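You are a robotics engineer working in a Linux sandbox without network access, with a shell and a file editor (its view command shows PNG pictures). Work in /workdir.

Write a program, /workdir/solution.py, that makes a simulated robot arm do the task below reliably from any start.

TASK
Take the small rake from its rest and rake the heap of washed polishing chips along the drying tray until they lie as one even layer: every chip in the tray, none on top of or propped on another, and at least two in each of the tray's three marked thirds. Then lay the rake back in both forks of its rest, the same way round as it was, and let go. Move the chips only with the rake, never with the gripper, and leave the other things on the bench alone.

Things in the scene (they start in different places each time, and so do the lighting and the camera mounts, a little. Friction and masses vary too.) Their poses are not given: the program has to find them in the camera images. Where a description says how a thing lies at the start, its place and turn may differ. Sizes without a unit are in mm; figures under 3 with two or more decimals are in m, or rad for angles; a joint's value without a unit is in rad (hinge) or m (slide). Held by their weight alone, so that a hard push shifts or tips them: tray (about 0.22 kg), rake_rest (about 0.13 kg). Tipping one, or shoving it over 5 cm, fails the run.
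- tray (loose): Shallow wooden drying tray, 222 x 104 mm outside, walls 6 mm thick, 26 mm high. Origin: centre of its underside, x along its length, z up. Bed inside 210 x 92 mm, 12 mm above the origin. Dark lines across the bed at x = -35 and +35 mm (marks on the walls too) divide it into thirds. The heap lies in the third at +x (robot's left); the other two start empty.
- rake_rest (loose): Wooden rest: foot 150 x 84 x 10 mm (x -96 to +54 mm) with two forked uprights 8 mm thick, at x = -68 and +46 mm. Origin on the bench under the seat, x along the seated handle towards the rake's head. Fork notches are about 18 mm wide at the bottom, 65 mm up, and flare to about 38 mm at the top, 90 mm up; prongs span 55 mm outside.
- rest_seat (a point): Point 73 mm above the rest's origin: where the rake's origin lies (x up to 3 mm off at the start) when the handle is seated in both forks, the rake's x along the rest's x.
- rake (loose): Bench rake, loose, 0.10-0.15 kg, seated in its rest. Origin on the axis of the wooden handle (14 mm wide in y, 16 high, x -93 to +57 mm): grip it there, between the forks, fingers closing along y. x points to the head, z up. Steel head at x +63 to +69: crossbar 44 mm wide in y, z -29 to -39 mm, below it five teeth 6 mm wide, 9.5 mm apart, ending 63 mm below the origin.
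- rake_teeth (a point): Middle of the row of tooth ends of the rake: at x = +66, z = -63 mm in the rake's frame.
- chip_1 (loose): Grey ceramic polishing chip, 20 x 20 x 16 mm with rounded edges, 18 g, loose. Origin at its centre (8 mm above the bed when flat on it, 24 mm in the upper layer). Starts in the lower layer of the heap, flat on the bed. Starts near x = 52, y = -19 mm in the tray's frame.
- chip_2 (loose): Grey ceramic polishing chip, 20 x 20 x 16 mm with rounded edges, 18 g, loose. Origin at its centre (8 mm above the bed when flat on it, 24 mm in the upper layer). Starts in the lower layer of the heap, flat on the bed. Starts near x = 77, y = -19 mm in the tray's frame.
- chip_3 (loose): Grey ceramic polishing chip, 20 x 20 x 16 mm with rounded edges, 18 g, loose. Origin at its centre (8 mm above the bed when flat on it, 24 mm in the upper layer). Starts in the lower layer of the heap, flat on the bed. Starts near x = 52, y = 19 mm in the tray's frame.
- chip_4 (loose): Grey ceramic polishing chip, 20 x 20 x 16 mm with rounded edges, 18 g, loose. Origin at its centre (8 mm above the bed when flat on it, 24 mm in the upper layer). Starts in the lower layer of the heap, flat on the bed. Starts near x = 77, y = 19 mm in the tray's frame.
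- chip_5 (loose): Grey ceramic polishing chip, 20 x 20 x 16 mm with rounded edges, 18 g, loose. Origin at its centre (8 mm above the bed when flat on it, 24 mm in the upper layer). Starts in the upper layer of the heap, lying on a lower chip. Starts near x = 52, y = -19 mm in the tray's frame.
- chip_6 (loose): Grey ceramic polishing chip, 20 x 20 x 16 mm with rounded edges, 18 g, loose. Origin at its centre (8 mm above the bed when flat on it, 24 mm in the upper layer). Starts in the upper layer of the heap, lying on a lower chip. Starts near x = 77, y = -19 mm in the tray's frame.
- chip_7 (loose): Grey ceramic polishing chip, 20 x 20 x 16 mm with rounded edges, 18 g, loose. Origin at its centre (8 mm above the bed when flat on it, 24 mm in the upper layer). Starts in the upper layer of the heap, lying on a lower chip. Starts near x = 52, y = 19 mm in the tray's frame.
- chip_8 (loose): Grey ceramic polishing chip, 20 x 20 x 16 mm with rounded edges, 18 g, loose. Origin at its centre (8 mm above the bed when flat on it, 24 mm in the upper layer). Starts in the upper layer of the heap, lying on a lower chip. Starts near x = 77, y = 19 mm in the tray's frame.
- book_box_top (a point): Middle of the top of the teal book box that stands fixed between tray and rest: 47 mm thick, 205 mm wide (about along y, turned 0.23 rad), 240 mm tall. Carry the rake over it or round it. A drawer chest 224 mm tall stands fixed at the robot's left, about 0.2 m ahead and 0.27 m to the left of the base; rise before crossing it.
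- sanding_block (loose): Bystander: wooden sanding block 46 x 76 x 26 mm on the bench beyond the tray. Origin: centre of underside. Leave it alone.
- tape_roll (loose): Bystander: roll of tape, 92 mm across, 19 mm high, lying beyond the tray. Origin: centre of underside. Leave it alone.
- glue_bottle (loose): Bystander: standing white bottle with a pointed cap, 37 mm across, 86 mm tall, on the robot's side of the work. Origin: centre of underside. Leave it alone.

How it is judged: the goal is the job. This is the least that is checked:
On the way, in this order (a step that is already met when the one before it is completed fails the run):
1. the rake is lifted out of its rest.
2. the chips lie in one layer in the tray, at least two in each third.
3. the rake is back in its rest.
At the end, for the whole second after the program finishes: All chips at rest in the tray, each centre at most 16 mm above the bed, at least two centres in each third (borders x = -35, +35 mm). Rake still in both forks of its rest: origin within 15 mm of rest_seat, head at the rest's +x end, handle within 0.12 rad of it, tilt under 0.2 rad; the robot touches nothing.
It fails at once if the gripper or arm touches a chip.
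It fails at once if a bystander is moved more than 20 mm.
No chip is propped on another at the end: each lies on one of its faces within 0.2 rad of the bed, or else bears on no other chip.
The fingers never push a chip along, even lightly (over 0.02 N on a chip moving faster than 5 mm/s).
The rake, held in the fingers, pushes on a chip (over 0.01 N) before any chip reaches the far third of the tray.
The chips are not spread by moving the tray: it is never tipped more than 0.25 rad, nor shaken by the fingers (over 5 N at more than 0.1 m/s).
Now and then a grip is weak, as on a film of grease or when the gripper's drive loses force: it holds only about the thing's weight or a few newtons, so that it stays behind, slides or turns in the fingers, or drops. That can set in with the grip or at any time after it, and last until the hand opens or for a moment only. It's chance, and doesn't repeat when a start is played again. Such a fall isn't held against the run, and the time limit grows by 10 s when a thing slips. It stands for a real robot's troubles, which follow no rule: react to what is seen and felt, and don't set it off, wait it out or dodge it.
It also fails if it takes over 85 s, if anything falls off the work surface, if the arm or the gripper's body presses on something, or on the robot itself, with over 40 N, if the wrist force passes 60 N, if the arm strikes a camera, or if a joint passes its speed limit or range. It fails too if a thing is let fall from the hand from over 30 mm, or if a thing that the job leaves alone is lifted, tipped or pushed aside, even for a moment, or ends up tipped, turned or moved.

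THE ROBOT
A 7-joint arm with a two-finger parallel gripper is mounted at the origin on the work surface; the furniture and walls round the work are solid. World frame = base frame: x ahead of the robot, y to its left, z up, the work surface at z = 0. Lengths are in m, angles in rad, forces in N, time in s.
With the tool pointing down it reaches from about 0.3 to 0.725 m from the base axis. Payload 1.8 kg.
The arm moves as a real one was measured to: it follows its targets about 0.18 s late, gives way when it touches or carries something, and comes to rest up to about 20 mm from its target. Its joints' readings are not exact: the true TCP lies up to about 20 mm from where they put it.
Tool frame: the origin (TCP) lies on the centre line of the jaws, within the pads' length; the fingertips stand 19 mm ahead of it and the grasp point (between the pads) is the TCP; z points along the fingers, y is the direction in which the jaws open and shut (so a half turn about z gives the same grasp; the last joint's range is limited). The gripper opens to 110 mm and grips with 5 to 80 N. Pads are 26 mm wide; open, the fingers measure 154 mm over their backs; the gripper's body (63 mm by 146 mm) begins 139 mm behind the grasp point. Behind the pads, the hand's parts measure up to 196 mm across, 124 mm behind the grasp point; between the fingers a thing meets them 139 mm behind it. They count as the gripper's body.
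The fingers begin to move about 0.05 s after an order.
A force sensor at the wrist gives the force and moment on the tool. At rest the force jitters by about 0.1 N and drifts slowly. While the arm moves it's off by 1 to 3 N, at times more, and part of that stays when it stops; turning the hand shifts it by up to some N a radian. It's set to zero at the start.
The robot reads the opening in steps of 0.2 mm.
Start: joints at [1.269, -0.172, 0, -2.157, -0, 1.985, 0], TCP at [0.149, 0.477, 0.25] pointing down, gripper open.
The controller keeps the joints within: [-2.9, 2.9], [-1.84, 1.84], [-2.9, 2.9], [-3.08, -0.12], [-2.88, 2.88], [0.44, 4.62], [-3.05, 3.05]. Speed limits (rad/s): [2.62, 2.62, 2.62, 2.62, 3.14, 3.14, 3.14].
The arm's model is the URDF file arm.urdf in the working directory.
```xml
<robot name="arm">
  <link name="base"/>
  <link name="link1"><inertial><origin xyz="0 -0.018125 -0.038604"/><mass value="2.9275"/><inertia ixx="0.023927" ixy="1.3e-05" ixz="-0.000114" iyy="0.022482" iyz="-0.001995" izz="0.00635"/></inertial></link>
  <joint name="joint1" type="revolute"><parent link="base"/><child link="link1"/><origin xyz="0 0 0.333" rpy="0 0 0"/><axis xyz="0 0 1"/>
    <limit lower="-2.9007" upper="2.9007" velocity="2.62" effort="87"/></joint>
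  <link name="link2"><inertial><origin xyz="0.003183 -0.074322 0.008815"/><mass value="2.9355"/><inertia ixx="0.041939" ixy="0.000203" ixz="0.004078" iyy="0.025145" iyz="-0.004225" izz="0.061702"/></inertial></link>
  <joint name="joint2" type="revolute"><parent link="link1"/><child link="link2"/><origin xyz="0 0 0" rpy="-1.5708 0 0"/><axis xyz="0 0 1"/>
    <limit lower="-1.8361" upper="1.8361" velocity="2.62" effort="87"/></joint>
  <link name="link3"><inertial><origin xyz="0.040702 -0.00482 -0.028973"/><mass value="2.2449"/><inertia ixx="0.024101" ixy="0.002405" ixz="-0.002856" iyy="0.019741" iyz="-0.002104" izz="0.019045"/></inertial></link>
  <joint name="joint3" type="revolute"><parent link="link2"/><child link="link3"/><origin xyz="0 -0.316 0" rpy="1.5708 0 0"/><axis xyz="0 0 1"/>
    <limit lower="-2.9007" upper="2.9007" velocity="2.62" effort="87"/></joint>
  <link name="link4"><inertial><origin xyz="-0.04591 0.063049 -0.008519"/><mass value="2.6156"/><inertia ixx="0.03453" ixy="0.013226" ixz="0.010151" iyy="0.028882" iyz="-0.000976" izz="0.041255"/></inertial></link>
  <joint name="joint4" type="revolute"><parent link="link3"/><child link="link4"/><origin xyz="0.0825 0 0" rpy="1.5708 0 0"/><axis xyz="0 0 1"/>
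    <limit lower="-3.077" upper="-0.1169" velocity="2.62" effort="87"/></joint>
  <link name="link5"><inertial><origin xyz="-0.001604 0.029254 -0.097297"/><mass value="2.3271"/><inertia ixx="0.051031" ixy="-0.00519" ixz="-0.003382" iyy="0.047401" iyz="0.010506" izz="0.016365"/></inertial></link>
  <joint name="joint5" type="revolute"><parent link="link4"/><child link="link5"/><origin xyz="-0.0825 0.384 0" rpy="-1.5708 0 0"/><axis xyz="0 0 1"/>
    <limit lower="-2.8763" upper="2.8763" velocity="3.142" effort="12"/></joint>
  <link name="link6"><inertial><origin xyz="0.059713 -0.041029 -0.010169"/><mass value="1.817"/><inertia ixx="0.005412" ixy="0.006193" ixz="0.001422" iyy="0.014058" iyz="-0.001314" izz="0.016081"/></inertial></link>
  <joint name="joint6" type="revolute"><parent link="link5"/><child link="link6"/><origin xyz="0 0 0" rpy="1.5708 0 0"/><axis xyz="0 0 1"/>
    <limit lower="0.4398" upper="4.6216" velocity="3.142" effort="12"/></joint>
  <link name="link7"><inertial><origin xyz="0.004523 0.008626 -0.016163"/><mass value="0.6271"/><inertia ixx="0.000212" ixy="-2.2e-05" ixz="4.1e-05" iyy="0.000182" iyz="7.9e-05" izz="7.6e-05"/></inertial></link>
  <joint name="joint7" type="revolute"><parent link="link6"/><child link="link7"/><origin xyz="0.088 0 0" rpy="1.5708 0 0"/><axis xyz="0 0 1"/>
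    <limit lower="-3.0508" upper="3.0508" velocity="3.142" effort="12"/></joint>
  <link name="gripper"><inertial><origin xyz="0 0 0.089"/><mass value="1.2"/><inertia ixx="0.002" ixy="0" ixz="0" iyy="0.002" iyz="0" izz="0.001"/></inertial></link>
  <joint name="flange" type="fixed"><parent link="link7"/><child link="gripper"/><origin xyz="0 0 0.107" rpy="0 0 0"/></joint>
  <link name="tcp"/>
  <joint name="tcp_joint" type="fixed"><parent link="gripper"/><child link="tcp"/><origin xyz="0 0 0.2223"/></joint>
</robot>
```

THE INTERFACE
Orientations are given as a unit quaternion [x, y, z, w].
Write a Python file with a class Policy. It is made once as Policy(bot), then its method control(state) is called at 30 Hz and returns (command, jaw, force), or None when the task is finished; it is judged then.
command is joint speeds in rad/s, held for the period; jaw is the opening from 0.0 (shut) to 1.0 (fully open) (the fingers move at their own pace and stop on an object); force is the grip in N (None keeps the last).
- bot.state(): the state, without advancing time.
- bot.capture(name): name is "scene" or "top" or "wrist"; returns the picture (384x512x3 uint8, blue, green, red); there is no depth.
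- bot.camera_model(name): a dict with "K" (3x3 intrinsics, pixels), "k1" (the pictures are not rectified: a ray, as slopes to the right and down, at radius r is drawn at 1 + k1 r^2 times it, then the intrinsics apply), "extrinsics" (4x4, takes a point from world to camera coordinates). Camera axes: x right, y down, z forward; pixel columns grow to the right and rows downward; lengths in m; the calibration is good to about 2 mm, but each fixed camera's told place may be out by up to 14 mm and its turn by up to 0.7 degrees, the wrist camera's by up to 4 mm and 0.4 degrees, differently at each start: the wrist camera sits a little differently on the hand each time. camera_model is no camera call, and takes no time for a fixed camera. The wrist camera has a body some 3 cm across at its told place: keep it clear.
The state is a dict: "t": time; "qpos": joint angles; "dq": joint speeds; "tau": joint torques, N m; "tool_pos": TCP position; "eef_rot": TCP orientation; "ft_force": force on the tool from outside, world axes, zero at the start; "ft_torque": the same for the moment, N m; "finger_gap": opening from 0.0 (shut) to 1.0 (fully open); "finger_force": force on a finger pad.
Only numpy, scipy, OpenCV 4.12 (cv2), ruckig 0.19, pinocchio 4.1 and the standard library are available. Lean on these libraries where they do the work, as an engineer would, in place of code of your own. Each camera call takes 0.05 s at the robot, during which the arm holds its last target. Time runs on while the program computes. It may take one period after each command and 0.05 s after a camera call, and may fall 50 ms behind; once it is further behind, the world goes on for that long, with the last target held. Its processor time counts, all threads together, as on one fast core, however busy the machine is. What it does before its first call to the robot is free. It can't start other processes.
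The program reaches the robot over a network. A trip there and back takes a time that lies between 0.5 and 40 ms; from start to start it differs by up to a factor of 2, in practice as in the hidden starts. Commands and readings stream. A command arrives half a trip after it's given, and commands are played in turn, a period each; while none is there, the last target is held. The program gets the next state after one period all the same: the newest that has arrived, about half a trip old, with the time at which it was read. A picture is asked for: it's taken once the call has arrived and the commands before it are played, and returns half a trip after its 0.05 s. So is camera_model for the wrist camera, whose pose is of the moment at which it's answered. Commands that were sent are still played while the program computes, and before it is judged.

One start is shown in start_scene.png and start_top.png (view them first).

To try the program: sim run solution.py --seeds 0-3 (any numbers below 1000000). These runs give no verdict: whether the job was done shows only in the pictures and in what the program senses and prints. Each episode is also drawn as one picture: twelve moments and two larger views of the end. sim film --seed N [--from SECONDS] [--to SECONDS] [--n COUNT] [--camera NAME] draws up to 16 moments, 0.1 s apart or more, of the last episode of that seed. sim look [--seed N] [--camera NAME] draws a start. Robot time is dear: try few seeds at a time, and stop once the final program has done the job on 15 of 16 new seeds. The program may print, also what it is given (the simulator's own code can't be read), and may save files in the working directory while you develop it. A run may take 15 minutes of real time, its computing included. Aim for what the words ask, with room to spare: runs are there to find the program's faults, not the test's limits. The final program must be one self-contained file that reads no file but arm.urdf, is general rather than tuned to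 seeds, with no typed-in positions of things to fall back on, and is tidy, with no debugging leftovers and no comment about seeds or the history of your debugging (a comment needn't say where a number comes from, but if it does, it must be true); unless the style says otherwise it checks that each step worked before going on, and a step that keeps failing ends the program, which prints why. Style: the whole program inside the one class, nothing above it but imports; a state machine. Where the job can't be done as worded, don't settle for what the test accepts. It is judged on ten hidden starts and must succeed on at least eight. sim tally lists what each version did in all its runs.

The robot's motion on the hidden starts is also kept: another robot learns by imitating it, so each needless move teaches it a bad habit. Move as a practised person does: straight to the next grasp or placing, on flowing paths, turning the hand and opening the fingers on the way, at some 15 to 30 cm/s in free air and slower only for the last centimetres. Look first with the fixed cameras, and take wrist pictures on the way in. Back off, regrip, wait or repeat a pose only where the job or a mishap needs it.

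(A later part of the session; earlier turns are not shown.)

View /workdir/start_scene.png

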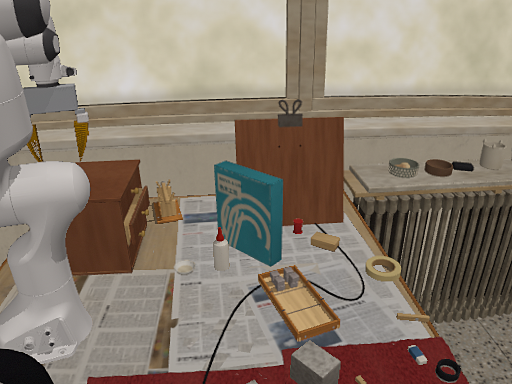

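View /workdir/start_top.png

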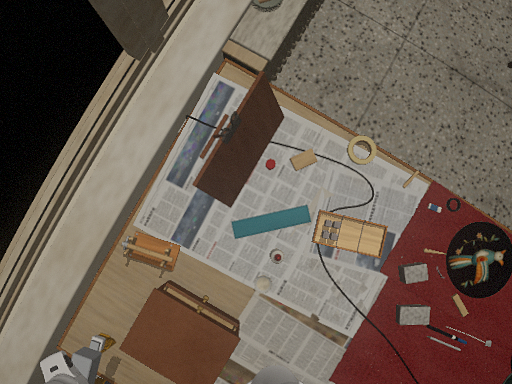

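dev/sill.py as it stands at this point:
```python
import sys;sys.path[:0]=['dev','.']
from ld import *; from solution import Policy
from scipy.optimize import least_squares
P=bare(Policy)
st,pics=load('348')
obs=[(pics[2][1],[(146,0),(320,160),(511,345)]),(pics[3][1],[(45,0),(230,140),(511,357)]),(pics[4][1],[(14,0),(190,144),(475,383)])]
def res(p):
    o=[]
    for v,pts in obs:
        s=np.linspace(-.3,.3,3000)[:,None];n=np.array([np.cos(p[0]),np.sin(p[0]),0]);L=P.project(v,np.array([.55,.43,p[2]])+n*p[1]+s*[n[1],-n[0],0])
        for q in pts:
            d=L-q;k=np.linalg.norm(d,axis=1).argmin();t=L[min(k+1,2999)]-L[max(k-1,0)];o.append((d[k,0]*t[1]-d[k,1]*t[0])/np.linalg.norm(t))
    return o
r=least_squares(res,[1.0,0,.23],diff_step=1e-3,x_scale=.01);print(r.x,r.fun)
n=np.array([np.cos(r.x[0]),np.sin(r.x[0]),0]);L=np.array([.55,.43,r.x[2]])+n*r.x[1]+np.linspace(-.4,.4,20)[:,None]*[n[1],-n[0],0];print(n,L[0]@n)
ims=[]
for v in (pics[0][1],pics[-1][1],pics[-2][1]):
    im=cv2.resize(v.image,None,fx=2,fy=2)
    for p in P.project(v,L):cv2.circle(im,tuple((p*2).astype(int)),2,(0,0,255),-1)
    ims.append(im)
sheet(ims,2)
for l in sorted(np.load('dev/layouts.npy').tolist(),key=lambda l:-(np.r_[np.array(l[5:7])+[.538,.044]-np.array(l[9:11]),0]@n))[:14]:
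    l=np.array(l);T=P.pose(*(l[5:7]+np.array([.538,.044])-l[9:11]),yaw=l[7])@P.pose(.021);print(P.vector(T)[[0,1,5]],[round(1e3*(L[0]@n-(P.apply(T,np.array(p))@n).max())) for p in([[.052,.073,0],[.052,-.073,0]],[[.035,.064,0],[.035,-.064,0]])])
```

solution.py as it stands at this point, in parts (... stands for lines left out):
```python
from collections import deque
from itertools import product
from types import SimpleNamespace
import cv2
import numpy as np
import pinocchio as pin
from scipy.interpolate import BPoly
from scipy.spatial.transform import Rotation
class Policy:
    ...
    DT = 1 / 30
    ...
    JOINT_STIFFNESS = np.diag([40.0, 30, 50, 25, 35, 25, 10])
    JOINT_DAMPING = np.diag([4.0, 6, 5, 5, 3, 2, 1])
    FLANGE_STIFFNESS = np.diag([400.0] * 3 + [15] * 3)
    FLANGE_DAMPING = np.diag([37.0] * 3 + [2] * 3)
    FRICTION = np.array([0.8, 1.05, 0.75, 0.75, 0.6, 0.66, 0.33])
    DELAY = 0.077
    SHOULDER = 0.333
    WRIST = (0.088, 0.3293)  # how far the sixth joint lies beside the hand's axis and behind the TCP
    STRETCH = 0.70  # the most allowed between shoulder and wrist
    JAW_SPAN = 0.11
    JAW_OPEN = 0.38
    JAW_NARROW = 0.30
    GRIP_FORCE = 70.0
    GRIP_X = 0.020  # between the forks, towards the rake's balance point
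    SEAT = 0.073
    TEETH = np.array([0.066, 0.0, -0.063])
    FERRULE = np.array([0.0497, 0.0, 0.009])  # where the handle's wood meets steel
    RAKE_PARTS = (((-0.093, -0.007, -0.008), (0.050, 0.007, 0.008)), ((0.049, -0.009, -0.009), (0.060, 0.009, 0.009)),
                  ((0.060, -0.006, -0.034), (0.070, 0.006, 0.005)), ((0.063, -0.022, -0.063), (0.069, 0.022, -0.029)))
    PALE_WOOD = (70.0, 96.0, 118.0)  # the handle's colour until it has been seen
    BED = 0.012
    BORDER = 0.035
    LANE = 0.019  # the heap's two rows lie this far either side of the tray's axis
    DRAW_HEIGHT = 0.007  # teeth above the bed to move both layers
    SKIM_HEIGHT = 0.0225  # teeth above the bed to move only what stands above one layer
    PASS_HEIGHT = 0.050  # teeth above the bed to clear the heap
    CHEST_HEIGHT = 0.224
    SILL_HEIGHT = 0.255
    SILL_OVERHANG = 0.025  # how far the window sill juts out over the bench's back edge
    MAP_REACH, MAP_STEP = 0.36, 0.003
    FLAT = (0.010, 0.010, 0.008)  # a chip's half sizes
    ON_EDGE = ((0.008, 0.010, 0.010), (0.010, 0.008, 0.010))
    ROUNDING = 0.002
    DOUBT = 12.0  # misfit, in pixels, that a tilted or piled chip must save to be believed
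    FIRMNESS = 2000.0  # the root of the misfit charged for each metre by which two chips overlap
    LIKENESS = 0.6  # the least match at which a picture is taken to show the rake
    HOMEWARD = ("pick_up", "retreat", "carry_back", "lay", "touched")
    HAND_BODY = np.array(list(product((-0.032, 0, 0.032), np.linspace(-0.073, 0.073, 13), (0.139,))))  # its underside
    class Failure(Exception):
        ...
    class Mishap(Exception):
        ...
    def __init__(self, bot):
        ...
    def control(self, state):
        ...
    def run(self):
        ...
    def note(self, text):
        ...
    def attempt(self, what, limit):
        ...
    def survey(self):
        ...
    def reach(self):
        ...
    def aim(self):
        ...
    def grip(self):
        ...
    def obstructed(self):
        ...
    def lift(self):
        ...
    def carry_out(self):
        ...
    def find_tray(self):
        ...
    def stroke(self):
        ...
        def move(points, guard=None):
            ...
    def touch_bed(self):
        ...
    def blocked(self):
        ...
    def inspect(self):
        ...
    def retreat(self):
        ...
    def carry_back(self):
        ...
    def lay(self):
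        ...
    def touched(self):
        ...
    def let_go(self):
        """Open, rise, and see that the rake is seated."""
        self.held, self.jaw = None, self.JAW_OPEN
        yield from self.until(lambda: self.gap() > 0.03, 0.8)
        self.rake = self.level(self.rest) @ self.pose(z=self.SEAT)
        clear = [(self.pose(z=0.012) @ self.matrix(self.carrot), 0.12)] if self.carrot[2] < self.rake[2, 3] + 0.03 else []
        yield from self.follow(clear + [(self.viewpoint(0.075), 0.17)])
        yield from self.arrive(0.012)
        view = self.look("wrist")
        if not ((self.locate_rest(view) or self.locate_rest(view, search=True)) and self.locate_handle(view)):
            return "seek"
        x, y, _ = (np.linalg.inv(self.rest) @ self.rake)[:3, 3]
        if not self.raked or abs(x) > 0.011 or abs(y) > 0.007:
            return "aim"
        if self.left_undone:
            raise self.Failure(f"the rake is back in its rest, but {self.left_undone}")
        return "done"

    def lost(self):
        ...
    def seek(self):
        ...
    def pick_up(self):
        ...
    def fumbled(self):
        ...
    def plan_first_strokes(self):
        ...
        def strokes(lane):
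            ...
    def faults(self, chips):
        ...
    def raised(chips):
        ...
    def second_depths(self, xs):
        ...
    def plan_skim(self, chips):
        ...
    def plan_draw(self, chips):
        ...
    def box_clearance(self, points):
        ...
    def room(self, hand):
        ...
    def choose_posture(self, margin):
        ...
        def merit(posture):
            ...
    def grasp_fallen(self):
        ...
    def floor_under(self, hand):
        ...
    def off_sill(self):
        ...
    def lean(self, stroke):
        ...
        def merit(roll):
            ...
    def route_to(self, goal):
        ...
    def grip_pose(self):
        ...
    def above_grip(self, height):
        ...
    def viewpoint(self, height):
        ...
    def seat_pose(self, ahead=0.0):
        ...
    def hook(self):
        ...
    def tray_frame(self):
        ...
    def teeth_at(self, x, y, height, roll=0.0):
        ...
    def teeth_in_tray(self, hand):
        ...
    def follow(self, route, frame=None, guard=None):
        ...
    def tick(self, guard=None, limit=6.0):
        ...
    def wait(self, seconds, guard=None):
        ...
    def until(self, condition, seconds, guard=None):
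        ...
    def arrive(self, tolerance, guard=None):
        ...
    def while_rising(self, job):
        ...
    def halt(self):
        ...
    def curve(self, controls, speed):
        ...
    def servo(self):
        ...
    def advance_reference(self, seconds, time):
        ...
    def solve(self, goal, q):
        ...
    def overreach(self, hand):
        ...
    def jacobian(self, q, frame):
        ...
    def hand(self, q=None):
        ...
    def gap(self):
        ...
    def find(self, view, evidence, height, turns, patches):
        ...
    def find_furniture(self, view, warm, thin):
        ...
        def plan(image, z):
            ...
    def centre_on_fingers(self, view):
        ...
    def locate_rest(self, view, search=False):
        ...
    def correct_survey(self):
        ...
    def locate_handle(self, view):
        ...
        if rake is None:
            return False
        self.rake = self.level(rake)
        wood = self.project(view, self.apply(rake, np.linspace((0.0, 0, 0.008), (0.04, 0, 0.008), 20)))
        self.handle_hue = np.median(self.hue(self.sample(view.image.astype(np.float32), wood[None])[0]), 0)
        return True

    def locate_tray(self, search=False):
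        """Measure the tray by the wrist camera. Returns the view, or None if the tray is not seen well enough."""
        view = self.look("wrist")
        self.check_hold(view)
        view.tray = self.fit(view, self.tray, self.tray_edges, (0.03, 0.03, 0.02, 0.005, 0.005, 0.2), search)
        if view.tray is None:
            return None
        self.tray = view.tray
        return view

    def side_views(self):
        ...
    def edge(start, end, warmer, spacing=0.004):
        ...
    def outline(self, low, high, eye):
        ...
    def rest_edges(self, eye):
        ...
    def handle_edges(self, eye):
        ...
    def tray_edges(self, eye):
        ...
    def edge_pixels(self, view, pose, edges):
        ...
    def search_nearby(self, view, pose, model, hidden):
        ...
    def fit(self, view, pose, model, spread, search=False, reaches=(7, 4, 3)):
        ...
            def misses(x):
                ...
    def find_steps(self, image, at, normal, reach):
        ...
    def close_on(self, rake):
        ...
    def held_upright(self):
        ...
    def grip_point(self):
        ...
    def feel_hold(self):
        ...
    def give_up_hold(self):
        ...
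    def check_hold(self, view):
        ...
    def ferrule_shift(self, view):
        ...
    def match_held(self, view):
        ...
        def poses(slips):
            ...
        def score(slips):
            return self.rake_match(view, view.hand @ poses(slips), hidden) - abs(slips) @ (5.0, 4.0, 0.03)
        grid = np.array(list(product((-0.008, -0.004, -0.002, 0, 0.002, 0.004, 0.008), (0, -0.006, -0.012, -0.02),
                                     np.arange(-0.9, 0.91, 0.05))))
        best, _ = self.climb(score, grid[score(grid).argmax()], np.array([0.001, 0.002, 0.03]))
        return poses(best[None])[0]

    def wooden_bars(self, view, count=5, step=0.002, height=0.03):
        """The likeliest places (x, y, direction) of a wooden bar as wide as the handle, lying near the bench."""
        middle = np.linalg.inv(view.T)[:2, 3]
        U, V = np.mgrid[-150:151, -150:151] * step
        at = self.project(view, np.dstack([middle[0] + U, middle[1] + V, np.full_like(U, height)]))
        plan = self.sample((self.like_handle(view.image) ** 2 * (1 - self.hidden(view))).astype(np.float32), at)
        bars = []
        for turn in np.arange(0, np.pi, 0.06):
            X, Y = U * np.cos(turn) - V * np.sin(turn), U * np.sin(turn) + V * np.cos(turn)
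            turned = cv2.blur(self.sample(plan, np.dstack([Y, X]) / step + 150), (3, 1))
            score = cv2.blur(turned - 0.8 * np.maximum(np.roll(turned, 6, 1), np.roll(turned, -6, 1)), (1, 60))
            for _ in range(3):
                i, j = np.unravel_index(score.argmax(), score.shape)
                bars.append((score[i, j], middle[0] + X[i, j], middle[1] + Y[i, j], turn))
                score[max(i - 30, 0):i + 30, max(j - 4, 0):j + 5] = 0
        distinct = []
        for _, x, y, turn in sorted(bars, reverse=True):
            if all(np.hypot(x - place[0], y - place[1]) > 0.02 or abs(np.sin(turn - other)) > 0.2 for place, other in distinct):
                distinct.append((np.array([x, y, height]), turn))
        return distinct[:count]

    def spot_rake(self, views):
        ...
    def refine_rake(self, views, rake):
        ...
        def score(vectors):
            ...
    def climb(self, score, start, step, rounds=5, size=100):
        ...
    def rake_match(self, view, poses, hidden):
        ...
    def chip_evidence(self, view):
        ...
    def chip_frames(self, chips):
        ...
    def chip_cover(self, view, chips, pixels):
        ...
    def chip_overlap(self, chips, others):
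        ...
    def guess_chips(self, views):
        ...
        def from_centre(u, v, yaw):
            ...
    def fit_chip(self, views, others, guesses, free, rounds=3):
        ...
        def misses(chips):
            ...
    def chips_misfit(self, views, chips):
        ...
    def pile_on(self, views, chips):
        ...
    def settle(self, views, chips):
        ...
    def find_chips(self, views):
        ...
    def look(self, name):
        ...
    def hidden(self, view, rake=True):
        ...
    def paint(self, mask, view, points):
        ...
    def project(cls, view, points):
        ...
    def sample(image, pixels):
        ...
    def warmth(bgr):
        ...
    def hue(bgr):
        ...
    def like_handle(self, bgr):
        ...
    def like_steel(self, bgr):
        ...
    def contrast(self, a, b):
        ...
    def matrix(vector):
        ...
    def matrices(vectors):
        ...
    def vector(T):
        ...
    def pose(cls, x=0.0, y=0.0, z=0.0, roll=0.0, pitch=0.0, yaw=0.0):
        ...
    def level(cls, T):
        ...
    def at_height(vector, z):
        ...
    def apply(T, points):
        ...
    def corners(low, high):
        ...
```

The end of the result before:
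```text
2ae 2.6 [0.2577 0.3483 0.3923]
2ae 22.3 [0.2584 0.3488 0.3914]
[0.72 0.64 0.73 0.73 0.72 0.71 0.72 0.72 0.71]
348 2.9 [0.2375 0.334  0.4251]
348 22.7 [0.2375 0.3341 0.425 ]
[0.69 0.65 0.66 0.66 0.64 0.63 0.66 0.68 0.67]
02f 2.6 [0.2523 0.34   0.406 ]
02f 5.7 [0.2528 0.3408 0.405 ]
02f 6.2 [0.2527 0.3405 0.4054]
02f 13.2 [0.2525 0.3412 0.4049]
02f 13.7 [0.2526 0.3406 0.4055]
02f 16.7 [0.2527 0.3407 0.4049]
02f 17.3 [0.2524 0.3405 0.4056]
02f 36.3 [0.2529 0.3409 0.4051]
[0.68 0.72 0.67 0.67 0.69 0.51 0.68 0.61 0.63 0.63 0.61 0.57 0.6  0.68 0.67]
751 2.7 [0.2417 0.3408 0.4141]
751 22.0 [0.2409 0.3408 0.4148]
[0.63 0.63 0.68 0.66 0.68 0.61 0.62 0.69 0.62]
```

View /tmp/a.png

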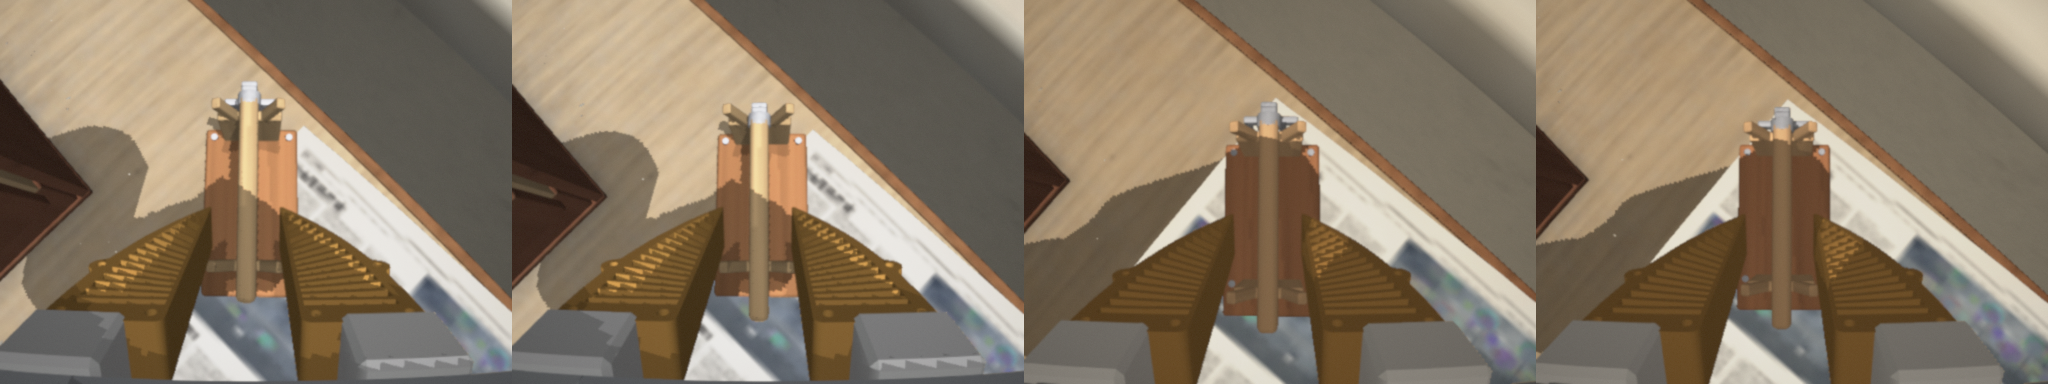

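```bash
cd /workdir && python3 - <<'E'
s=open('solution.py').read()
def rep(a,b,n=1):
    global s
    assert s.count(a)==n,(a,s.count(a))
    s=s.replace(a,b)
rep('''        if not ((self.locate_rest(view) or self.locate_rest(view, search=True)) and self.locate_handle(view)):
            return "seek"
''','''        rest_seen = self.locate_rest(view) or self.locate_rest(view, search=True)
        if not (rest_seen and self.locate_handle(view)) or self.on_its_side(view):
            return "seek"
''')
rep('''    def locate_tray(self''','''    def on_its_side(self, view):
        """Whether the rake in the forks clearly shows its head sticking out sideways."""
        poses = np.array([self.rake @ self.pose(roll=roll) for roll in (0, -np.pi / 2, np.pi / 2)])
        matches = self.rake_match(view, poses, self.hidden(view))
        return matches.max() > matches[0] + 0.1

    def locate_tray(self''')
open('solution.py','w').write(s)
E
awk 'length>120{print FILENAME":"NR": "$0}' solution.py | cut -d: -f2-; wc -l solution.py; which black pyflakes ruff
```

```text
180:         self.rest = self.rest @ self.pose(y=(np.linalg.inv(self.rest) @ self.hand())[1, 3])  # the forks centre on the handle
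196:         yield from self.follow([(self.above_grip(0.015), 0.08), (self.above_grip(0.04), 0.15), (self.above_grip(0.07), 0.22)])
315:         yield from self.follow([step for step in route[:-1] if step[0][2, 3] < self.carrot[2]] + route[-1:], guard="touched")
338:         clear = [(self.pose(z=0.012) @ self.matrix(self.carrot), 0.12)] if self.carrot[2] < self.rake[2, 3] + 0.03 else []
402:         yield from self.follow([(self.pose(z=0.03) @ grasp, 0.1), (self.pose(z=max(0.19 - grasp[2, 3], 0.06)) @ grasp, 0.2)])
465:             room = np.minimum((abs(starts[:, None] - x) - half_x)[:, swept > -0.002].min(1, initial=1), 0.105 - abs(starts)) - 0.003
471:                 gaps = np.where((ahead > 0) & (abreast > catch), np.maximum(ahead - half_x - half_x[:, None], 0), np.inf)
481:                 best, stroke = score.max(), SimpleNamespace(lane=lane, path=[(start, self.DRAW_HEIGHT), (end, self.DRAW_HEIGHT)])
489:         """How far the hand's body and camera are from the sill and the chest, with the hand at a pose in the rest's frame."""
503:         self.posture = max(product((0.0, 0.04, -0.04, 0.08, -0.08, 0.11, -0.11), np.arange(2, -9, -1) * 0.05), key=merit)
514:             hand = self.pose(*self.apply(self.rake, np.array([x, 0, 0])), roll, max(pitch + self.posture[1], -0.4) + lean, yaw)
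545:             return min(self.box_clearance(np.array([self.apply(T, self.HAND_BODY) for T in hands])), 0.018) - 0.01 * abs(roll)
555:         rise, sink = (self.vector(self.off_sill() @ self.matrix(end)) if np.linalg.norm(end[:2] - self.rest[:2, 3]) < 0.08
561:             clearance = self.box_clearance(np.array([self.apply(np.linalg.inv(self.box) @ T, carried) for T, _ in route]))
597:         return self.pose(x, y, self.BED + self.bed_offset + height, roll) @ pitch @ self.pose(*-self.apply(held, self.TEETH))
601:         return self.apply(np.linalg.inv(self.tray_frame()) @ hand @ self.held, self.TEETH) - (0, 0, self.BED + self.bed_offset)
644:         """Do a long computation a piece each period, while the hand goes on rising to the height for crossing the box."""
650:             self.carrot = self.at_height(self.carrot, self.carrot[2] + np.clip(0.33 - self.carrot[2], 0, 0.17 * self.DT))
716:         return outward * max(wrist @ outward - np.sqrt(max(self.STRETCH ** 2 - (wrist[2] - self.SHOULDER) ** 2, 0.09)), 0)
742:                 cover = np.clip((half_x - abs(u - x)) / step + 0.5, 0, 1) * np.clip((half_y - abs(v)) / step + 0.5, 0, 1)
752:         """Map, in the rest's frame, what could stop the hand there: the window sill and tall brown things like the chest."""
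759:         brown[self.paint(0 * brown, view, self.apply(self.rest, self.corners((-0.11, -0.055, 0), (0.07, 0.055, 0.03)))) > 0] = 0
760:         footprint = plan(cv2.dilate(brown, np.ones((5, 5))), 0.0) & plan(brown, self.CHEST_HEIGHT)  # an upright thing is seen at both heights
766:             votes, bins = np.histogram(X[trim] * np.cos(angle) + Y[trim] * np.sin(angle), np.arange(0.06, self.MAP_REACH, 0.002))
770:         self.sill_normal, self.sill_distance = np.array([np.cos(angle), np.sin(angle), 0]), distance - self.SILL_OVERHANG
791:         """The top camera's error is much the same all over the bench: move tray and box as far as the rest has moved."""
996:         line = self.project(view, self.apply(view.hand @ self.held_upright(), self.FERRULE + np.outer(along, (1, 0, 0))))
1033:             if all(np.hypot(x - place[0], y - place[1]) > 0.02 or abs(np.sin(turn - other)) > 0.2 for place, other in distinct):
1038:         """The pose of a rake that stands on its teeth, lies on a side or sits on the rest; None if there is none to see."""
1044:                 [*(eye + (place + shift * along - eye) * (eye[2] - z - rise) / (eye[2] - place[2])), roll, pitch, turn - flip]
1111:         inside = self.paint(blank.copy(), view, self.apply(view.tray, self.corners((-0.105, -0.046, 0.026), (0.105, 0.046, 0.026))))
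1113:             self.paint(blank, view, self.apply(view.tray, self.corners((x - 0.0017, -0.046, self.BED), (x + 0.0017, 0.046, self.BED))))
1166:         kernels = [np.interp(from_centre(*np.mgrid[-11:12, -11:12] * step, yaw), (0.0085, 0.011, 0.013, 0.014), (1, -0.4, -0.4, 0))
1177:         """Refine several guesses at one chip against the silhouettes, the others held. Returns them and their misfits."""
1183:             near.append((view, view.pixels[pick], view.seen[pick], self.chip_cover(view, others, view.pixels[pick]).max(0)))
1186:             parts = [np.maximum(self.chip_cover(view, chips, pixels), covered) - seen for view, pixels, seen, covered in near]
1190:             miss = misses((guesses[:, None] + np.vstack([np.zeros(9), steps])).reshape(-1, 9)).reshape(len(guesses), free + 1, -1)
1197:         """In pixels: what the chips leave unexplained in the views, plus a charge for overlapping and for being raised."""
1307:         return np.clip(np.minimum((0.07 - np.linalg.norm(self.hue(bgr) - 1 / 3, axis=-1)) / 0.03, bgr.mean(-1) / 15 - 1), 0, 1)
1349 solution.py
/bin/pyflakes
which: no black in (/usr/local/sbin:/usr/local/bin:/usr/sbin:/usr/bin:/sbin:/bin)
which: no ruff in (/usr/local/sbin:/usr/local/bin:/usr/sbin:/usr/bin:/sbin:/bin)
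```

```bash
cd /workdir && cp solution.py dev/v9.py && python3 - <<'E'
L=open('solution.py').read().split('\n')
R={
180:'''        aside = (np.linalg.inv(self.rest) @ self.hand())[1, 3]
        self.rest = self.rest @ self.pose(y=aside)  # the forks centre on the handle''',
196:'''        steps = ((0.015, 0.08), (0.04, 0.15), (0.07, 0.22))
        yield from self.follow([(self.above_grip(height), speed) for height, speed in steps])''',
315:'''        below = [step for step in route[:-1] if step[0][2, 3] < self.carrot[2]]
        yield from self.follow(below + route[-1:], guard="touched")''',
338:'''        between_forks = self.carrot[2] < self.rake[2, 3] + 0.03
        clear = [(self.pose(z=0.012) @ self.matrix(self.carrot), 0.12)] if between_forks else []''',
402:'''        rise = max(0.19 - grasp[2, 3], 0.06)
        yield from self.follow([(self.pose(z=0.03) @ grasp, 0.1), (self.pose(z=rise) @ grasp, 0.2)])''',
465:'''            to_chips = (abs(starts[:, None] - x) - half_x)[:, swept > -0.002].min(1, initial=1)
            room = np.minimum(to_chips, 0.105 - abs(starts)) - 0.003''',
471:'''                between = np.maximum(ahead - half_x - half_x[:, None], 0)
                gaps = np.where((ahead > 0) & (abreast > catch), between, np.inf)''',
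481:'''                best = score.max()
                stroke = SimpleNamespace(lane=lane, path=[(start, self.DRAW_HEIGHT), (end, self.DRAW_HEIGHT)])''',
489:'''        """How far the hand's body and camera are from sill and chest, for a pose in the rest's frame."""''',
503:'''        rolls, pitches = (0.0, 0.04, -0.04, 0.08, -0.08, 0.11, -0.11), np.arange(2, -9, -1) * 0.05
        self.posture = max(product(rolls, pitches), key=merit)''',
514:'''            place = self.apply(self.rake, np.array([x, 0, 0]))
            hand = self.pose(*place, roll, max(pitch + self.posture[1], -0.4) + lean, yaw)''',
545:'''            clearance = self.box_clearance(np.array([self.apply(T, self.HAND_BODY) for T in hands]))
            return min(clearance, 0.018) - 0.01 * abs(roll)''',
555:'''        rise, sink = (self.vector(self.off_sill() @ self.matrix(end))
                      if np.linalg.norm(end[:2] - self.rest[:2, 3]) < 0.08''',
561:'''            swept = np.array([self.apply(np.linalg.inv(self.box) @ T, carried) for T, _ in route])
            clearance = self.box_clearance(swept)''',
597:'''        teeth = self.pose(x, y, self.BED + self.bed_offset + height, roll)
        return teeth @ pitch @ self.pose(*-self.apply(held, self.TEETH))''',
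601:'''        teeth = self.apply(np.linalg.inv(self.tray_frame()) @ hand @ self.held, self.TEETH)
        return teeth - (0, 0, self.BED + self.bed_offset)''',
644:'''        """Do a long computation a piece each period, while the hand goes on rising to cross the box."""''',
650:'''            rise = np.clip(0.33 - self.carrot[2], 0, 0.17 * self.DT)
            self.carrot = self.at_height(self.carrot, self.carrot[2] + rise)''',
716:'''        allowed = np.sqrt(max(self.STRETCH ** 2 - (wrist[2] - self.SHOULDER) ** 2, 0.09))
        return outward * max(wrist @ outward - allowed, 0)''',
742:'''                cover = np.clip(np.array([half_x - abs(u - x), half_y - abs(v)]) / step + 0.5, 0, 1).prod(0)''',
752:'''        """Map, in the rest's frame, what could stop the hand there: the window sill and tall brown furniture."""''',
759:'''        rest = self.apply(self.rest, self.corners((-0.11, -0.055, 0), (0.07, 0.055, 0.03)))
        brown[self.paint(0 * brown, view, rest) > 0] = 0''',
760:'''        # An upright thing is seen at both heights.
        footprint = plan(cv2.dilate(brown, np.ones((5, 5))), 0.0) & plan(brown, self.CHEST_HEIGHT)''',
766:'''            distances = X[trim] * np.cos(angle) + Y[trim] * np.sin(angle)
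            votes, bins = np.histogram(distances, np.arange(0.06, self.MAP_REACH, 0.002))''',
770:'''        self.sill_normal = np.array([np.cos(angle), np.sin(angle), 0])
        self.sill_distance = distance - self.SILL_OVERHANG''',
791:'''        """The top camera's error is much the same all over the bench: shift tray and box as the rest has shifted."""''',
996:'''        points = self.FERRULE + np.outer(along, (1, 0, 0))
        line = self.project(view, self.apply(view.hand @ self.held_upright(), points))''',
1033:'''            if all(np.hypot(x - place[0], y - place[1]) > 0.02 or abs(np.sin(turn - other)) > 0.2
                   for place, other in distinct):''',
1038:'''        """The pose of a rake that stands on its teeth, lies on a side or sits on the rest; None if none is seen."""''',
1044:'''                [*(eye + (place + shift * along - eye) * (eye[2] - z - rise) / (eye[2] - place[2])),
                 roll, pitch, turn - flip]''',
1111:'''        opening = self.corners((-0.105, -0.046, 0.026), (0.105, 0.046, 0.026))
        inside = self.paint(blank.copy(), view, self.apply(view.tray, opening))''',
1113:'''            mark = self.corners((x - 0.0017, -0.046, self.BED), (x + 0.0017, 0.046, self.BED))
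            self.paint(blank, view, self.apply(view.tray, mark))''',
1166:'''        grid = np.mgrid[-11:12, -11:12] * step
        kernels = [np.interp(from_centre(*grid, yaw), (0.0085, 0.011, 0.013, 0.014), (1, -0.4, -0.4, 0))''',
1177:'''        """Refine guesses at one chip against the silhouettes, the others held. Returns them and their misfits."""''',
1183:'''            pixels = view.pixels[pick]
            near.append((view, pixels, view.seen[pick], self.chip_cover(view, others, pixels).max(0)))''',
1186:'''            parts = [np.maximum(self.chip_cover(view, chips, pixels), covered) - seen
                     for view, pixels, seen, covered in near]''',
1190:'''            tried = (guesses[:, None] + np.vstack([np.zeros(9), steps])).reshape(-1, 9)
            miss = misses(tried).reshape(len(guesses), free + 1, -1)''',
1197:'''        """In pixels: what the chips leave unexplained in the views, plus charges for overlap and for being raised."""''',
1307:'''        grey = (0.07 - np.linalg.norm(self.hue(bgr) - 1 / 3, axis=-1)) / 0.03
        return np.clip(np.minimum(grey, bgr.mean(-1) / 15 - 1), 0, 1)''',
}
for n,t in R.items(): L[n-1]=t
s='\n'.join(L)
# group the rake-spotting methods under their own heading
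i=s.index('    def wooden_bars');j=s.index('    def climb')
s=s[:i]+'    # ------------------------------------------------------------------ the rake in a picture\n\n'+s[i:]
open('solution.py','w').write(s)
E
pyflakes solution.py; awk 'length>120' solution.py; sed -n 1,440p solution.py
```

```text
from collections import deque
from itertools import product
from types import SimpleNamespace

import cv2
import numpy as np
import pinocchio as pin
from scipy.interpolate import BPoly
from scipy.spatial.transform import Rotation


class Policy:
    """Rakes the heap of chips into one layer and lays the rake back in its rest.

    A state machine: each state is a generator that yields once per control period and returns the next state.
    Poses are 4x4 matrices in the frame of the joint readings. The wrist camera measures things in that same frame,
    so the readings' errors cancel. The "hand" frame is the TCP's with z up, so that it matches the held rake's.
    """

    DT = 1 / 30

    # The arm's drive as identified from logged runs: springs and dampers at joints and flange, friction, delay.
    JOINT_STIFFNESS = np.diag([40.0, 30, 50, 25, 35, 25, 10])
    JOINT_DAMPING = np.diag([4.0, 6, 5, 5, 3, 2, 1])
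    FLANGE_STIFFNESS = np.diag([400.0] * 3 + [15] * 3)
    FLANGE_DAMPING = np.diag([37.0] * 3 + [2] * 3)
    FRICTION = np.array([0.8, 1.05, 0.75, 0.75, 0.6, 0.66, 0.33])
    DELAY = 0.077

    SHOULDER = 0.333
    WRIST = (0.088, 0.3293)  # how far the sixth joint lies beside the hand's axis and behind the TCP
    STRETCH = 0.70  # the most allowed between shoulder and wrist

    JAW_SPAN = 0.11
    JAW_OPEN = 0.38
    JAW_NARROW = 0.30
    GRIP_FORCE = 70.0
    GRIP_X = 0.020  # between the forks, towards the rake's balance point
    SEAT = 0.073
    TEETH = np.array([0.066, 0.0, -0.063])
    FERRULE = np.array([0.0497, 0.0, 0.009])  # where the handle's wood meets steel
    RAKE_PARTS = (((-0.093, -0.007, -0.008), (0.050, 0.007, 0.008)), ((0.049, -0.009, -0.009), (0.060, 0.009, 0.009)),
                  ((0.060, -0.006, -0.034), (0.070, 0.006, 0.005)), ((0.063, -0.022, -0.063), (0.069, 0.022, -0.029)))
    PALE_WOOD = (70.0, 96.0, 118.0)  # the handle's colour until it has been seen

    BED = 0.012
    BORDER = 0.035
    LANE = 0.019  # the heap's two rows lie this far either side of the tray's axis
    DRAW_HEIGHT = 0.007  # teeth above the bed to move both layers
    SKIM_HEIGHT = 0.0225  # teeth above the bed to move only what stands above one layer
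    PASS_HEIGHT = 0.050  # teeth above the bed to clear the heap

    CHEST_HEIGHT = 0.224
    SILL_HEIGHT = 0.255
    SILL_OVERHANG = 0.025  # how far the window sill juts out over the bench's back edge
    MAP_REACH, MAP_STEP = 0.36, 0.003

    FLAT = (0.010, 0.010, 0.008)  # a chip's half sizes
    ON_EDGE = ((0.008, 0.010, 0.010), (0.010, 0.008, 0.010))
    ROUNDING = 0.002
    DOUBT = 12.0  # misfit, in pixels, that a tilted or piled chip must save to be believed
    FIRMNESS = 2000.0  # the root of the misfit charged for each metre by which two chips overlap
    LIKENESS = 0.6  # the least match at which a picture is taken to show the rake
    HOMEWARD = ("pick_up", "retreat", "carry_back", "lay", "touched")
    HAND_BODY = np.array(list(product((-0.032, 0, 0.032), np.linspace(-0.073, 0.073, 13), (0.139,))))  # its underside

    class Failure(Exception):
        """The job cannot go on."""

    class Mishap(Exception):
        """The present move is broken off; the argument is the state that deals with it."""

    def __init__(self, bot):
        cv2.setNumThreads(1)
        self.model = pin.buildModelFromUrdf("arm.urdf")
        self.data = self.model.createData()
        self.bot = bot
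        self.state = bot.state()
        q = np.array(self.state["qpos"])
        self.q_plan = self.q_ref = self.q_sent = q
        self.dq_ref, self.play, self.trim = np.zeros((3, 7))
        self.ref_log = deque([(self.state["t"], q)], maxlen=12)
        self.halt()
        self.jaw = 1.0
        self.cameras = {name: bot.camera_model(name) for name in ("top", "scene", "wrist")}
        self.hand_eye = self.cameras["wrist"]["extrinsics"] @ self.hand()
        self.tray = self.rest = self.box = self.box_by_tray = self.surveyed_rest = self.rake = None
        self.sill_normal = self.sill_distance = self.chest_distance = None
        self.posture = (0.0, 0.0)  # the hand's roll at the rest and its pitch on the handle
        self.handle_hue = self.hue(np.array(self.PALE_WOOD))
        self.held = None  # the rake's pose in the hand
        self.held_gap = self.ferrule = self.weak_for = 0.0
        self.bed_offset, self.bed_felt = -0.006, False  # the bed as felt by the teeth, less the bed as seen
        self.strokes, self.sightings = [], []
        self.raked, self.left_undone = False, ""
        self.tries = {}
        self.slips = self.corrections = self.misses = 0
        self.random = np.random.default_rng(0)
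        self.phase = "survey"
        self.machine = self.run()

    def control(self, state):
        self.state = state
        if next(self.machine, "ended") == "ended":
            return None
        return self.servo(), self.jaw, self.GRIP_FORCE

    def run(self):
        try:
            while self.phase != "done":
                try:
                    self.phase = yield from getattr(self, self.phase)()
                except self.Mishap as mishap:
                    self.phase = mishap.args[0]
        except self.Failure as failure:
            print(f"Stopped in state '{self.phase}' at {self.state['t']:.1f} s: {failure}")

    def note(self, text):
        print(f"{self.state['t']:.1f} s: {text}")

    def attempt(self, what, limit):
        self.tries[what] = self.tries.get(what, 0) + 1
        if self.tries[what] > limit:
            raise self.Failure(f"could not {what} in {limit} tries")

    # ------------------------------------------------------------------ states

    def survey(self):
        """Find tray, rest and box with the top camera."""
        self.attempt("find the tray, the rest and the box", 3)
        view = self.look("top")
        warm = self.warmth(view.image)
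        thin = cv2.dilate(cv2.morphologyEx(warm, cv2.MORPH_TOPHAT, np.ones((7, 7))), np.ones((2, 2)))
        turns = np.pi / 2 + np.arange(-0.8, 0.81, 0.08)
        self.tray = self.find(view, thin / 0.08 - 0.5, 0.02, turns,
                              [(0, 0.126, 0.067, -1), (0, 0.112, 0.053, 1), (0, 0.103, 0.044, 0)])
        self.rest = self.find(view, (warm - 0.15) / 0.11, 0.01, turns,
                              [(-0.021, 0.09, 0.057, -1), (-0.021, 0.075, 0.042, 1), (0, 0.1, 0.012, 0)])
        self.box = self.find(view, (-0.04 - warm) / 0.09, 0.24, [np.pi / 2 + 0.23],
                             [(0, 0.118, 0.039, -1), (0, 0.1025, 0.0235, 1)])
        if self.tray is None or self.rest is None or self.box is None:
            yield
            return "survey"
        self.box_by_tray, self.surveyed_rest = np.linalg.inv(self.tray) @ self.box, self.rest
        self.find_furniture(view, warm, thin)
        self.choose_posture(0.016)
        self.rake = self.rest @ self.pose(z=self.SEAT)
        self.centre_on_fingers(self.look("wrist"))
        self.plan_first_strokes()
        return "reach"

    def reach(self):
        """Rise over the chest and come down above the rest."""
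        self.jaw = self.JAW_OPEN
        start, goal = self.carrot, self.vector(self.viewpoint(0.10))
        yield from self.follow(self.curve([start, self.at_height(start + 0.2 * (goal - start), 0.33),
                                           self.at_height(goal, 0.37), goal], 0.27))
        return "aim"

    def aim(self):
        """Close in on the seated handle, guided by the wrist camera."""
        self.attempt("find the rake in its rest", 8)
        if self.locate_rest(self.look("wrist"), search=True):
            self.rake = self.level(self.rest) @ self.pose(z=self.SEAT)
            yield from self.follow([(self.viewpoint(0.055), 0.15), (self.viewpoint(0.033), 0.08)], guard="obstructed")
            view = self.look("wrist")
            if self.locate_rest(view) and self.locate_handle(view):
                self.correct_survey()
                return "grip"
        yield from self.follow([(self.viewpoint(0.10), 0.15)])
        yield from self.arrive(0.005)
        return "seek" if self.tries["find the rake in its rest"] % 3 == 0 else "aim"

    def grip(self):
        self.attempt("get a firm hold of the rake", 6)
        yield from self.follow([(self.above_grip(0.012), 0.08), (self.grip_pose(), 0.05)], guard="obstructed")
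        yield from self.arrive(0.0025, "obstructed")
        if not (yield from self.close_on(self.rake)):
            return "let_go"
        aside = (np.linalg.inv(self.rest) @ self.hand())[1, 3]
        self.rest = self.rest @ self.pose(y=aside)  # the forks centre on the handle
        return "lift"

    def obstructed(self):
        """The hand met something on its way down to the handle: rise and come again with more room."""
        self.attempt("reach the handle", 3)
        self.note("the hand met something above the rest")
        self.halt()
        yield from self.follow([(self.pose(z=0.02) @ self.hand(), 0.1)])
        self.choose_posture(0.016 + 0.015 * self.tries["reach the handle"])
        yield from self.follow([(self.viewpoint(0.09), 0.15)])
        yield from self.arrive(0.01)
        return "aim"

    def lift(self):
        """Straight up until the teeth are level with the prongs' tops."""
        steps = ((0.015, 0.08), (0.04, 0.15), (0.07, 0.22))
        yield from self.follow([(self.above_grip(height), speed) for height, speed in steps])
        return "lay" if self.raked else "carry_out"

    def carry_out(self):
        """Over the box and down to the tray, whose heap end is kept in view ahead of the rake's head."""
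        spot = (0.04, self.strokes[0].lane) if self.strokes else (-0.03, 0.0)
        route = self.route_to(self.tray_frame() @ self.teeth_at(*spot, 0.115))
        yield from self.follow(route[:4])
        self.check_hold(self.look("wrist"))
        yield from self.follow(route[4:])
        return "find_tray"

    def find_tray(self):
        self.attempt("find the tray from above", 8)
        if self.locate_tray(search=True) is None:
            yield from self.follow([(self.teeth_at(0.0, 0.0, 0.13), 0.15)], self.tray_frame)
            yield from self.arrive(0.005)
            return "find_tray"
        return "stroke" if self.strokes else "inspect"

    def stroke(self):
        """Set the teeth down at the stroke's first point and draw them along the tray through the others."""
        stroke = self.strokes[0]
        (x, height), lean = stroke.path[0], self.lean(stroke)
        way = np.sign(stroke.path[-1][0] - x)

        def move(points, guard=None):
            route = [(self.teeth_at(x, stroke.lane, h, lean), speed) for x, h, speed in points]
            return self.follow(route, self.tray_frame, guard)

        yield from move([(x, self.PASS_HEIGHT, 0.17), (x, 0.032, 0.06)])
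        if self.locate_tray() is None:
            return "find_tray"
        planned, self.strokes = self.strokes[1:], []  # a stroke broken off leaves the plan void
        yield from move([(x, height, 0.055)], "blocked")
        if height == self.DRAW_HEIGHT:
            yield from self.wait(0.1, "blocked") if self.bed_felt else self.touch_bed()
        for x, next_height in stroke.path[1:]:
            yield from move([(x, next_height, 0.09 if next_height == height else 0.05)], "blocked")
            height = next_height
        self.strokes = planned
        yield from move([(x + (0.003 if height == self.SKIM_HEIGHT else -0.003) * way, self.PASS_HEIGHT, 0.12)])
        return "stroke" if self.strokes else "inspect"

    def touch_bed(self):
        """Sink until the teeth touch the bed, which gives their height more exactly than the camera does."""
        while self.state["ft_force"][2] - self.free_force[2] < 2.2:
            if self.teeth_in_tray(self.hand())[2] < -0.018:
                raise self.Mishap("blocked")
            self.carrot = self.at_height(self.carrot, self.carrot[2] - 0.025 * self.DT)
            yield from self.tick("blocked", 12.0)
        height = self.teeth_in_tray(self.hand())[2]
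        if height > 0.008:  # a chip or the rim, not the bed
            raise self.Mishap("blocked")
        self.bed_offset, self.bed_felt = self.bed_offset + height, True
        self.carrot = self.at_height(self.carrot, self.hand()[2, 3] + self.DRAW_HEIGHT)
        self.trail.extend([self.carrot] * len(self.trail))
        for _ in range(5):
            yield from self.tick("blocked", 12.0)

    def blocked(self):
        """The teeth met something firm: lift them off and look again."""
        self.attempt("draw the rake without it catching", 4)
        self.note("the rake caught on something")
        self.halt()
        yield from self.follow([(self.pose(z=0.045) @ self.hand(), 0.12)])
        return "inspect"

    def inspect(self):
        """Look the tray over while swinging up from it; go home if the layer is even, else plan another stroke."""
        self.attempt("make out the chips", 10)
        x, y, height = self.teeth_in_tray(self.matrix(self.carrot))
        yield from self.follow([(self.teeth_at(min(x, -0.05), y, max(height, 0.08)), 0.15)], self.tray_frame)
        views = []
        for spot in ((-0.025, 0.6 * y, 0.11), (0.015, 0.0, 0.135), (0.055, 0.0, 0.16)):
            yield from self.follow([(self.teeth_at(*spot), 0.15)], self.tray_frame)
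            views.append(self.locate_tray())
        views = [view for view in views if view is not None]
        if len(views) < 2:
            return "find_tray"
        chips, unexplained = yield from self.while_rising(self.find_chips(views + self.side_views()))
        if unexplained > 0.25:
            return "inspect"
        faults = self.faults(chips)
        if faults:
            self.note(faults)
            self.corrections += 1
            stroke = self.plan_skim(chips) or self.plan_draw(chips)
            if stroke and self.corrections <= 6 and self.state["t"] < 66:
                self.strokes = [stroke]
                x = stroke.path[0][0]
                yield from self.follow([(self.teeth_at(x, stroke.lane, 0.09), 0.25)], self.tray_frame)
                return "stroke"
            self.left_undone = faults
        self.raked = True
        return "carry_back"

    def retreat(self):
        """The hold is bad: take the rake back to its rest, to grip it afresh there."""
        self.note("the hold is bad; regripping in the rest")
        self.carrot = self.vector(self.hand(self.q_plan))
        if np.linalg.norm((self.hand() - self.rest)[:2, 3]) < 0.05:
            return "lay"
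        yield from self.follow([(self.pose(z=0.04) @ self.matrix(self.carrot), 0.12)])
        return "carry_back"

    def carry_back(self):
        yield from self.follow(self.route_to(self.pose(z=0.085) @ self.seat_pose(self.hook())))
        return "lay"

    def lay(self):
        """Lower the teeth past the front fork, then the handle into both forks."""
        self.attempt("lay the rake in its rest", 7)
        self.check_hold(self.look("wrist"))
        if self.carrot[2] > self.seat_pose()[2, 3] + 0.048:
            yield from self.follow([(self.pose(z=0.048) @ self.seat_pose(self.hook()), 0.13)], guard="touched")
            self.check_hold(self.look("wrist"))
        steps = ((0.040, self.hook(), 0.08), (0.024, 0, 0.07), (0.008, 0, 0.06), (0.001, 0, 0.02))
        route = [(self.pose(z=z) @ self.seat_pose(ahead), speed) for z, ahead, speed in steps]
        below = [step for step in route[:-1] if step[0][2, 3] < self.carrot[2]]
        yield from self.follow(below + route[-1:], guard="touched")
        yield from self.arrive(0.0025, "touched")
        return "let_go"

    def touched(self):
        """The rake bears on the rest: let go if it is down in the forks, else lift it and try again."""
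        self.halt()
        if (self.hand() - self.seat_pose())[2, 3] < 0.016:
            return "let_go"
        self.note("the rake did not go into the forks")
        above = self.pose(z=0.11) @ self.seat_pose(self.hook())
        behind = self.pose(z=0.11) @ self.seat_pose(0.18 * np.tan(self.posture[1]) - 0.02)
        yield from self.follow([(self.pose(z=0.03) @ self.hand(), 0.1), (above, 0.15), (behind, 0.15)])
        yield from self.arrive(0.005)
        self.locate_rest(self.look("wrist"), search=True)
        yield from self.follow([(self.pose(z=0.1) @ self.seat_pose(self.hook()), 0.15)])
        return "lay"

    def let_go(self):
        """Open, rise, and see that the rake is seated."""
        self.held, self.jaw = None, self.JAW_OPEN
        yield from self.until(lambda: self.gap() > 0.03, 0.8)
        self.rake = self.level(self.rest) @ self.pose(z=self.SEAT)
        between_forks = self.carrot[2] < self.rake[2, 3] + 0.03
        clear = [(self.pose(z=0.012) @ self.matrix(self.carrot), 0.12)] if between_forks else []
        yield from self.follow(clear + [(self.viewpoint(0.075), 0.17)])
        yield from self.arrive(0.012)
        view = self.look("wrist")
        rest_seen = self.locate_rest(view) or self.locate_rest(view, search=True)
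        if not (rest_seen and self.locate_handle(view)) or self.on_its_side(view):
            return "seek"
        x, y, _ = (np.linalg.inv(self.rest) @ self.rake)[:3, 3]
        if not self.raked or abs(x) > 0.011 or abs(y) > 0.007:
            return "aim"
        if self.left_undone:
            raise self.Failure(f"the rake is back in its rest, but {self.left_undone}")
        return "done"

    def lost(self):
        """The fingers have shut on nothing."""
        self.note("the rake is no longer in the fingers")
        self.held = None
        self.carrot = self.vector(self.hand(self.q_plan))
        if np.linalg.norm((self.hand() - self.rest)[:2, 3]) < 0.05:
            return "let_go"
        self.rake = self.level(self.hand())
        yield
        return "seek"

    def seek(self):
        """Look for the rake from two points above where it was last seen; failing that, further to either side."""
        self.attempt("find and pick up the fallen rake", 5)
        side = (0.0, 0.1, -0.1)[self.misses % 3]
        yield from self.follow([(self.matrix(self.at_height(self.carrot, max(self.carrot[2], 0.29))), 0.2)])
        self.jaw, self.sightings = 1.0, []
        for offset in (0.035, -0.035):
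            over = self.vector(self.off_sill() @ self.level(self.rake) @ self.pose(-0.06, side + offset))
            yield from self.follow([(self.matrix(self.at_height(over, 0.3)), 0.2)])
            yield from self.arrive(0.01)
            self.sightings.append(self.look("wrist"))
        rake = self.spot_rake(self.sightings)
        if rake is None:
            self.misses += 1
            return "seek"
        self.rake, self.misses = rake, 0
        return "pick_up"

    def pick_up(self):
        """Come down on the fallen rake, measuring it on the way, and take it home: it rights itself in the forks."""
        self.jaw = self.JAW_OPEN
        grasp = self.grasp_fallen()
        over = self.at_height(self.vector(grasp @ self.pose(-0.02, 0, 0.2)), self.carrot[2])
        yield from self.follow([(self.matrix(over), 0.2)])
        for height in (0.12, 0.06):
            yield from self.follow([(grasp @ self.pose(-0.1 * height, 0, height), 0.15)], guard="fumbled")
            yield from self.arrive(0.005, "fumbled")
            self.sightings.append(self.look("wrist"))
            self.rake, match = self.refine_rake(self.sightings[-3:], self.rake)
            if match < self.LIKENESS:
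                return "seek"
            grasp = self.grasp_fallen()
        self.jaw = self.JAW_NARROW
        yield from self.follow([(grasp @ self.pose(z=0.025), 0.1), (grasp, 0.04)], guard="fumbled")
        yield from self.arrive(0.0025, "fumbled")
        if not (yield from self.close_on(self.rake)):
            return "fumbled"
        if np.linalg.norm((self.rake - self.tray)[:2, 3]) < 0.22:  # its fall may have scattered the chips
            self.strokes, self.raked = [], False
        rise = max(0.19 - grasp[2, 3], 0.06)
        yield from self.follow([(self.pose(z=0.03) @ grasp, 0.1), (self.pose(z=rise) @ grasp, 0.2)])
        return "carry_back"

    def fumbled(self):
        """The fingers met something or missed the fallen rake's handle: let go and look again."""
        self.note("the fallen rake was not grasped")
        self.halt()
        self.jaw = self.JAW_NARROW
        yield from self.until(lambda: self.gap() > 0.028, 0.5)
        return "seek"

    # ------------------------------------------------------------------ planning

    def plan_first_strokes(self):
        """One row is drawn into the middle third and its top skimmed on into the far one; the other is only skimmed."""
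        def strokes(lane):
            return [SimpleNamespace(lane=lane, path=[(0.097, self.DRAW_HEIGHT), (0.006, self.DRAW_HEIGHT),
                                                     (0.008, self.SKIM_HEIGHT), (-0.059, self.SKIM_HEIGHT)]),
                    SimpleNamespace(lane=-lane, path=[(0.100, self.SKIM_HEIGHT), (0.012, self.SKIM_HEIGHT)])]
        self.strokes = min(strokes(self.LANE), strokes(-self.LANE), key=lambda s: abs(self.lean(s[0])))

    def faults(self, chips):
        """What keeps the chips from being one even layer, in words; empty if nothing does."""
        faults = [f"a chip at x = {1000 * x:.0f} mm lies on or against another" for x in chips[self.raised(chips), 0]]
        return "; ".join(faults + [f"the {name} third holds fewer than two chips" for name, depth in
                                   zip(("far", "middle", "near"), self.second_depths(chips[:, 0])) if depth < 0.003])

    @staticmethod
    def raised(chips):
        return (chips[:, 5] > 0) | (np.hypot(chips[:, 3], chips[:, 4]) > 0.17)

    def second_depths(self, xs):
        """For each third, how far inside it its second chip lies; negative if it has no second."""
        return np.sort([-self.BORDER - xs, self.BORDER - abs(xs), xs - self.BORDER], axis=-1)[..., -2]
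```

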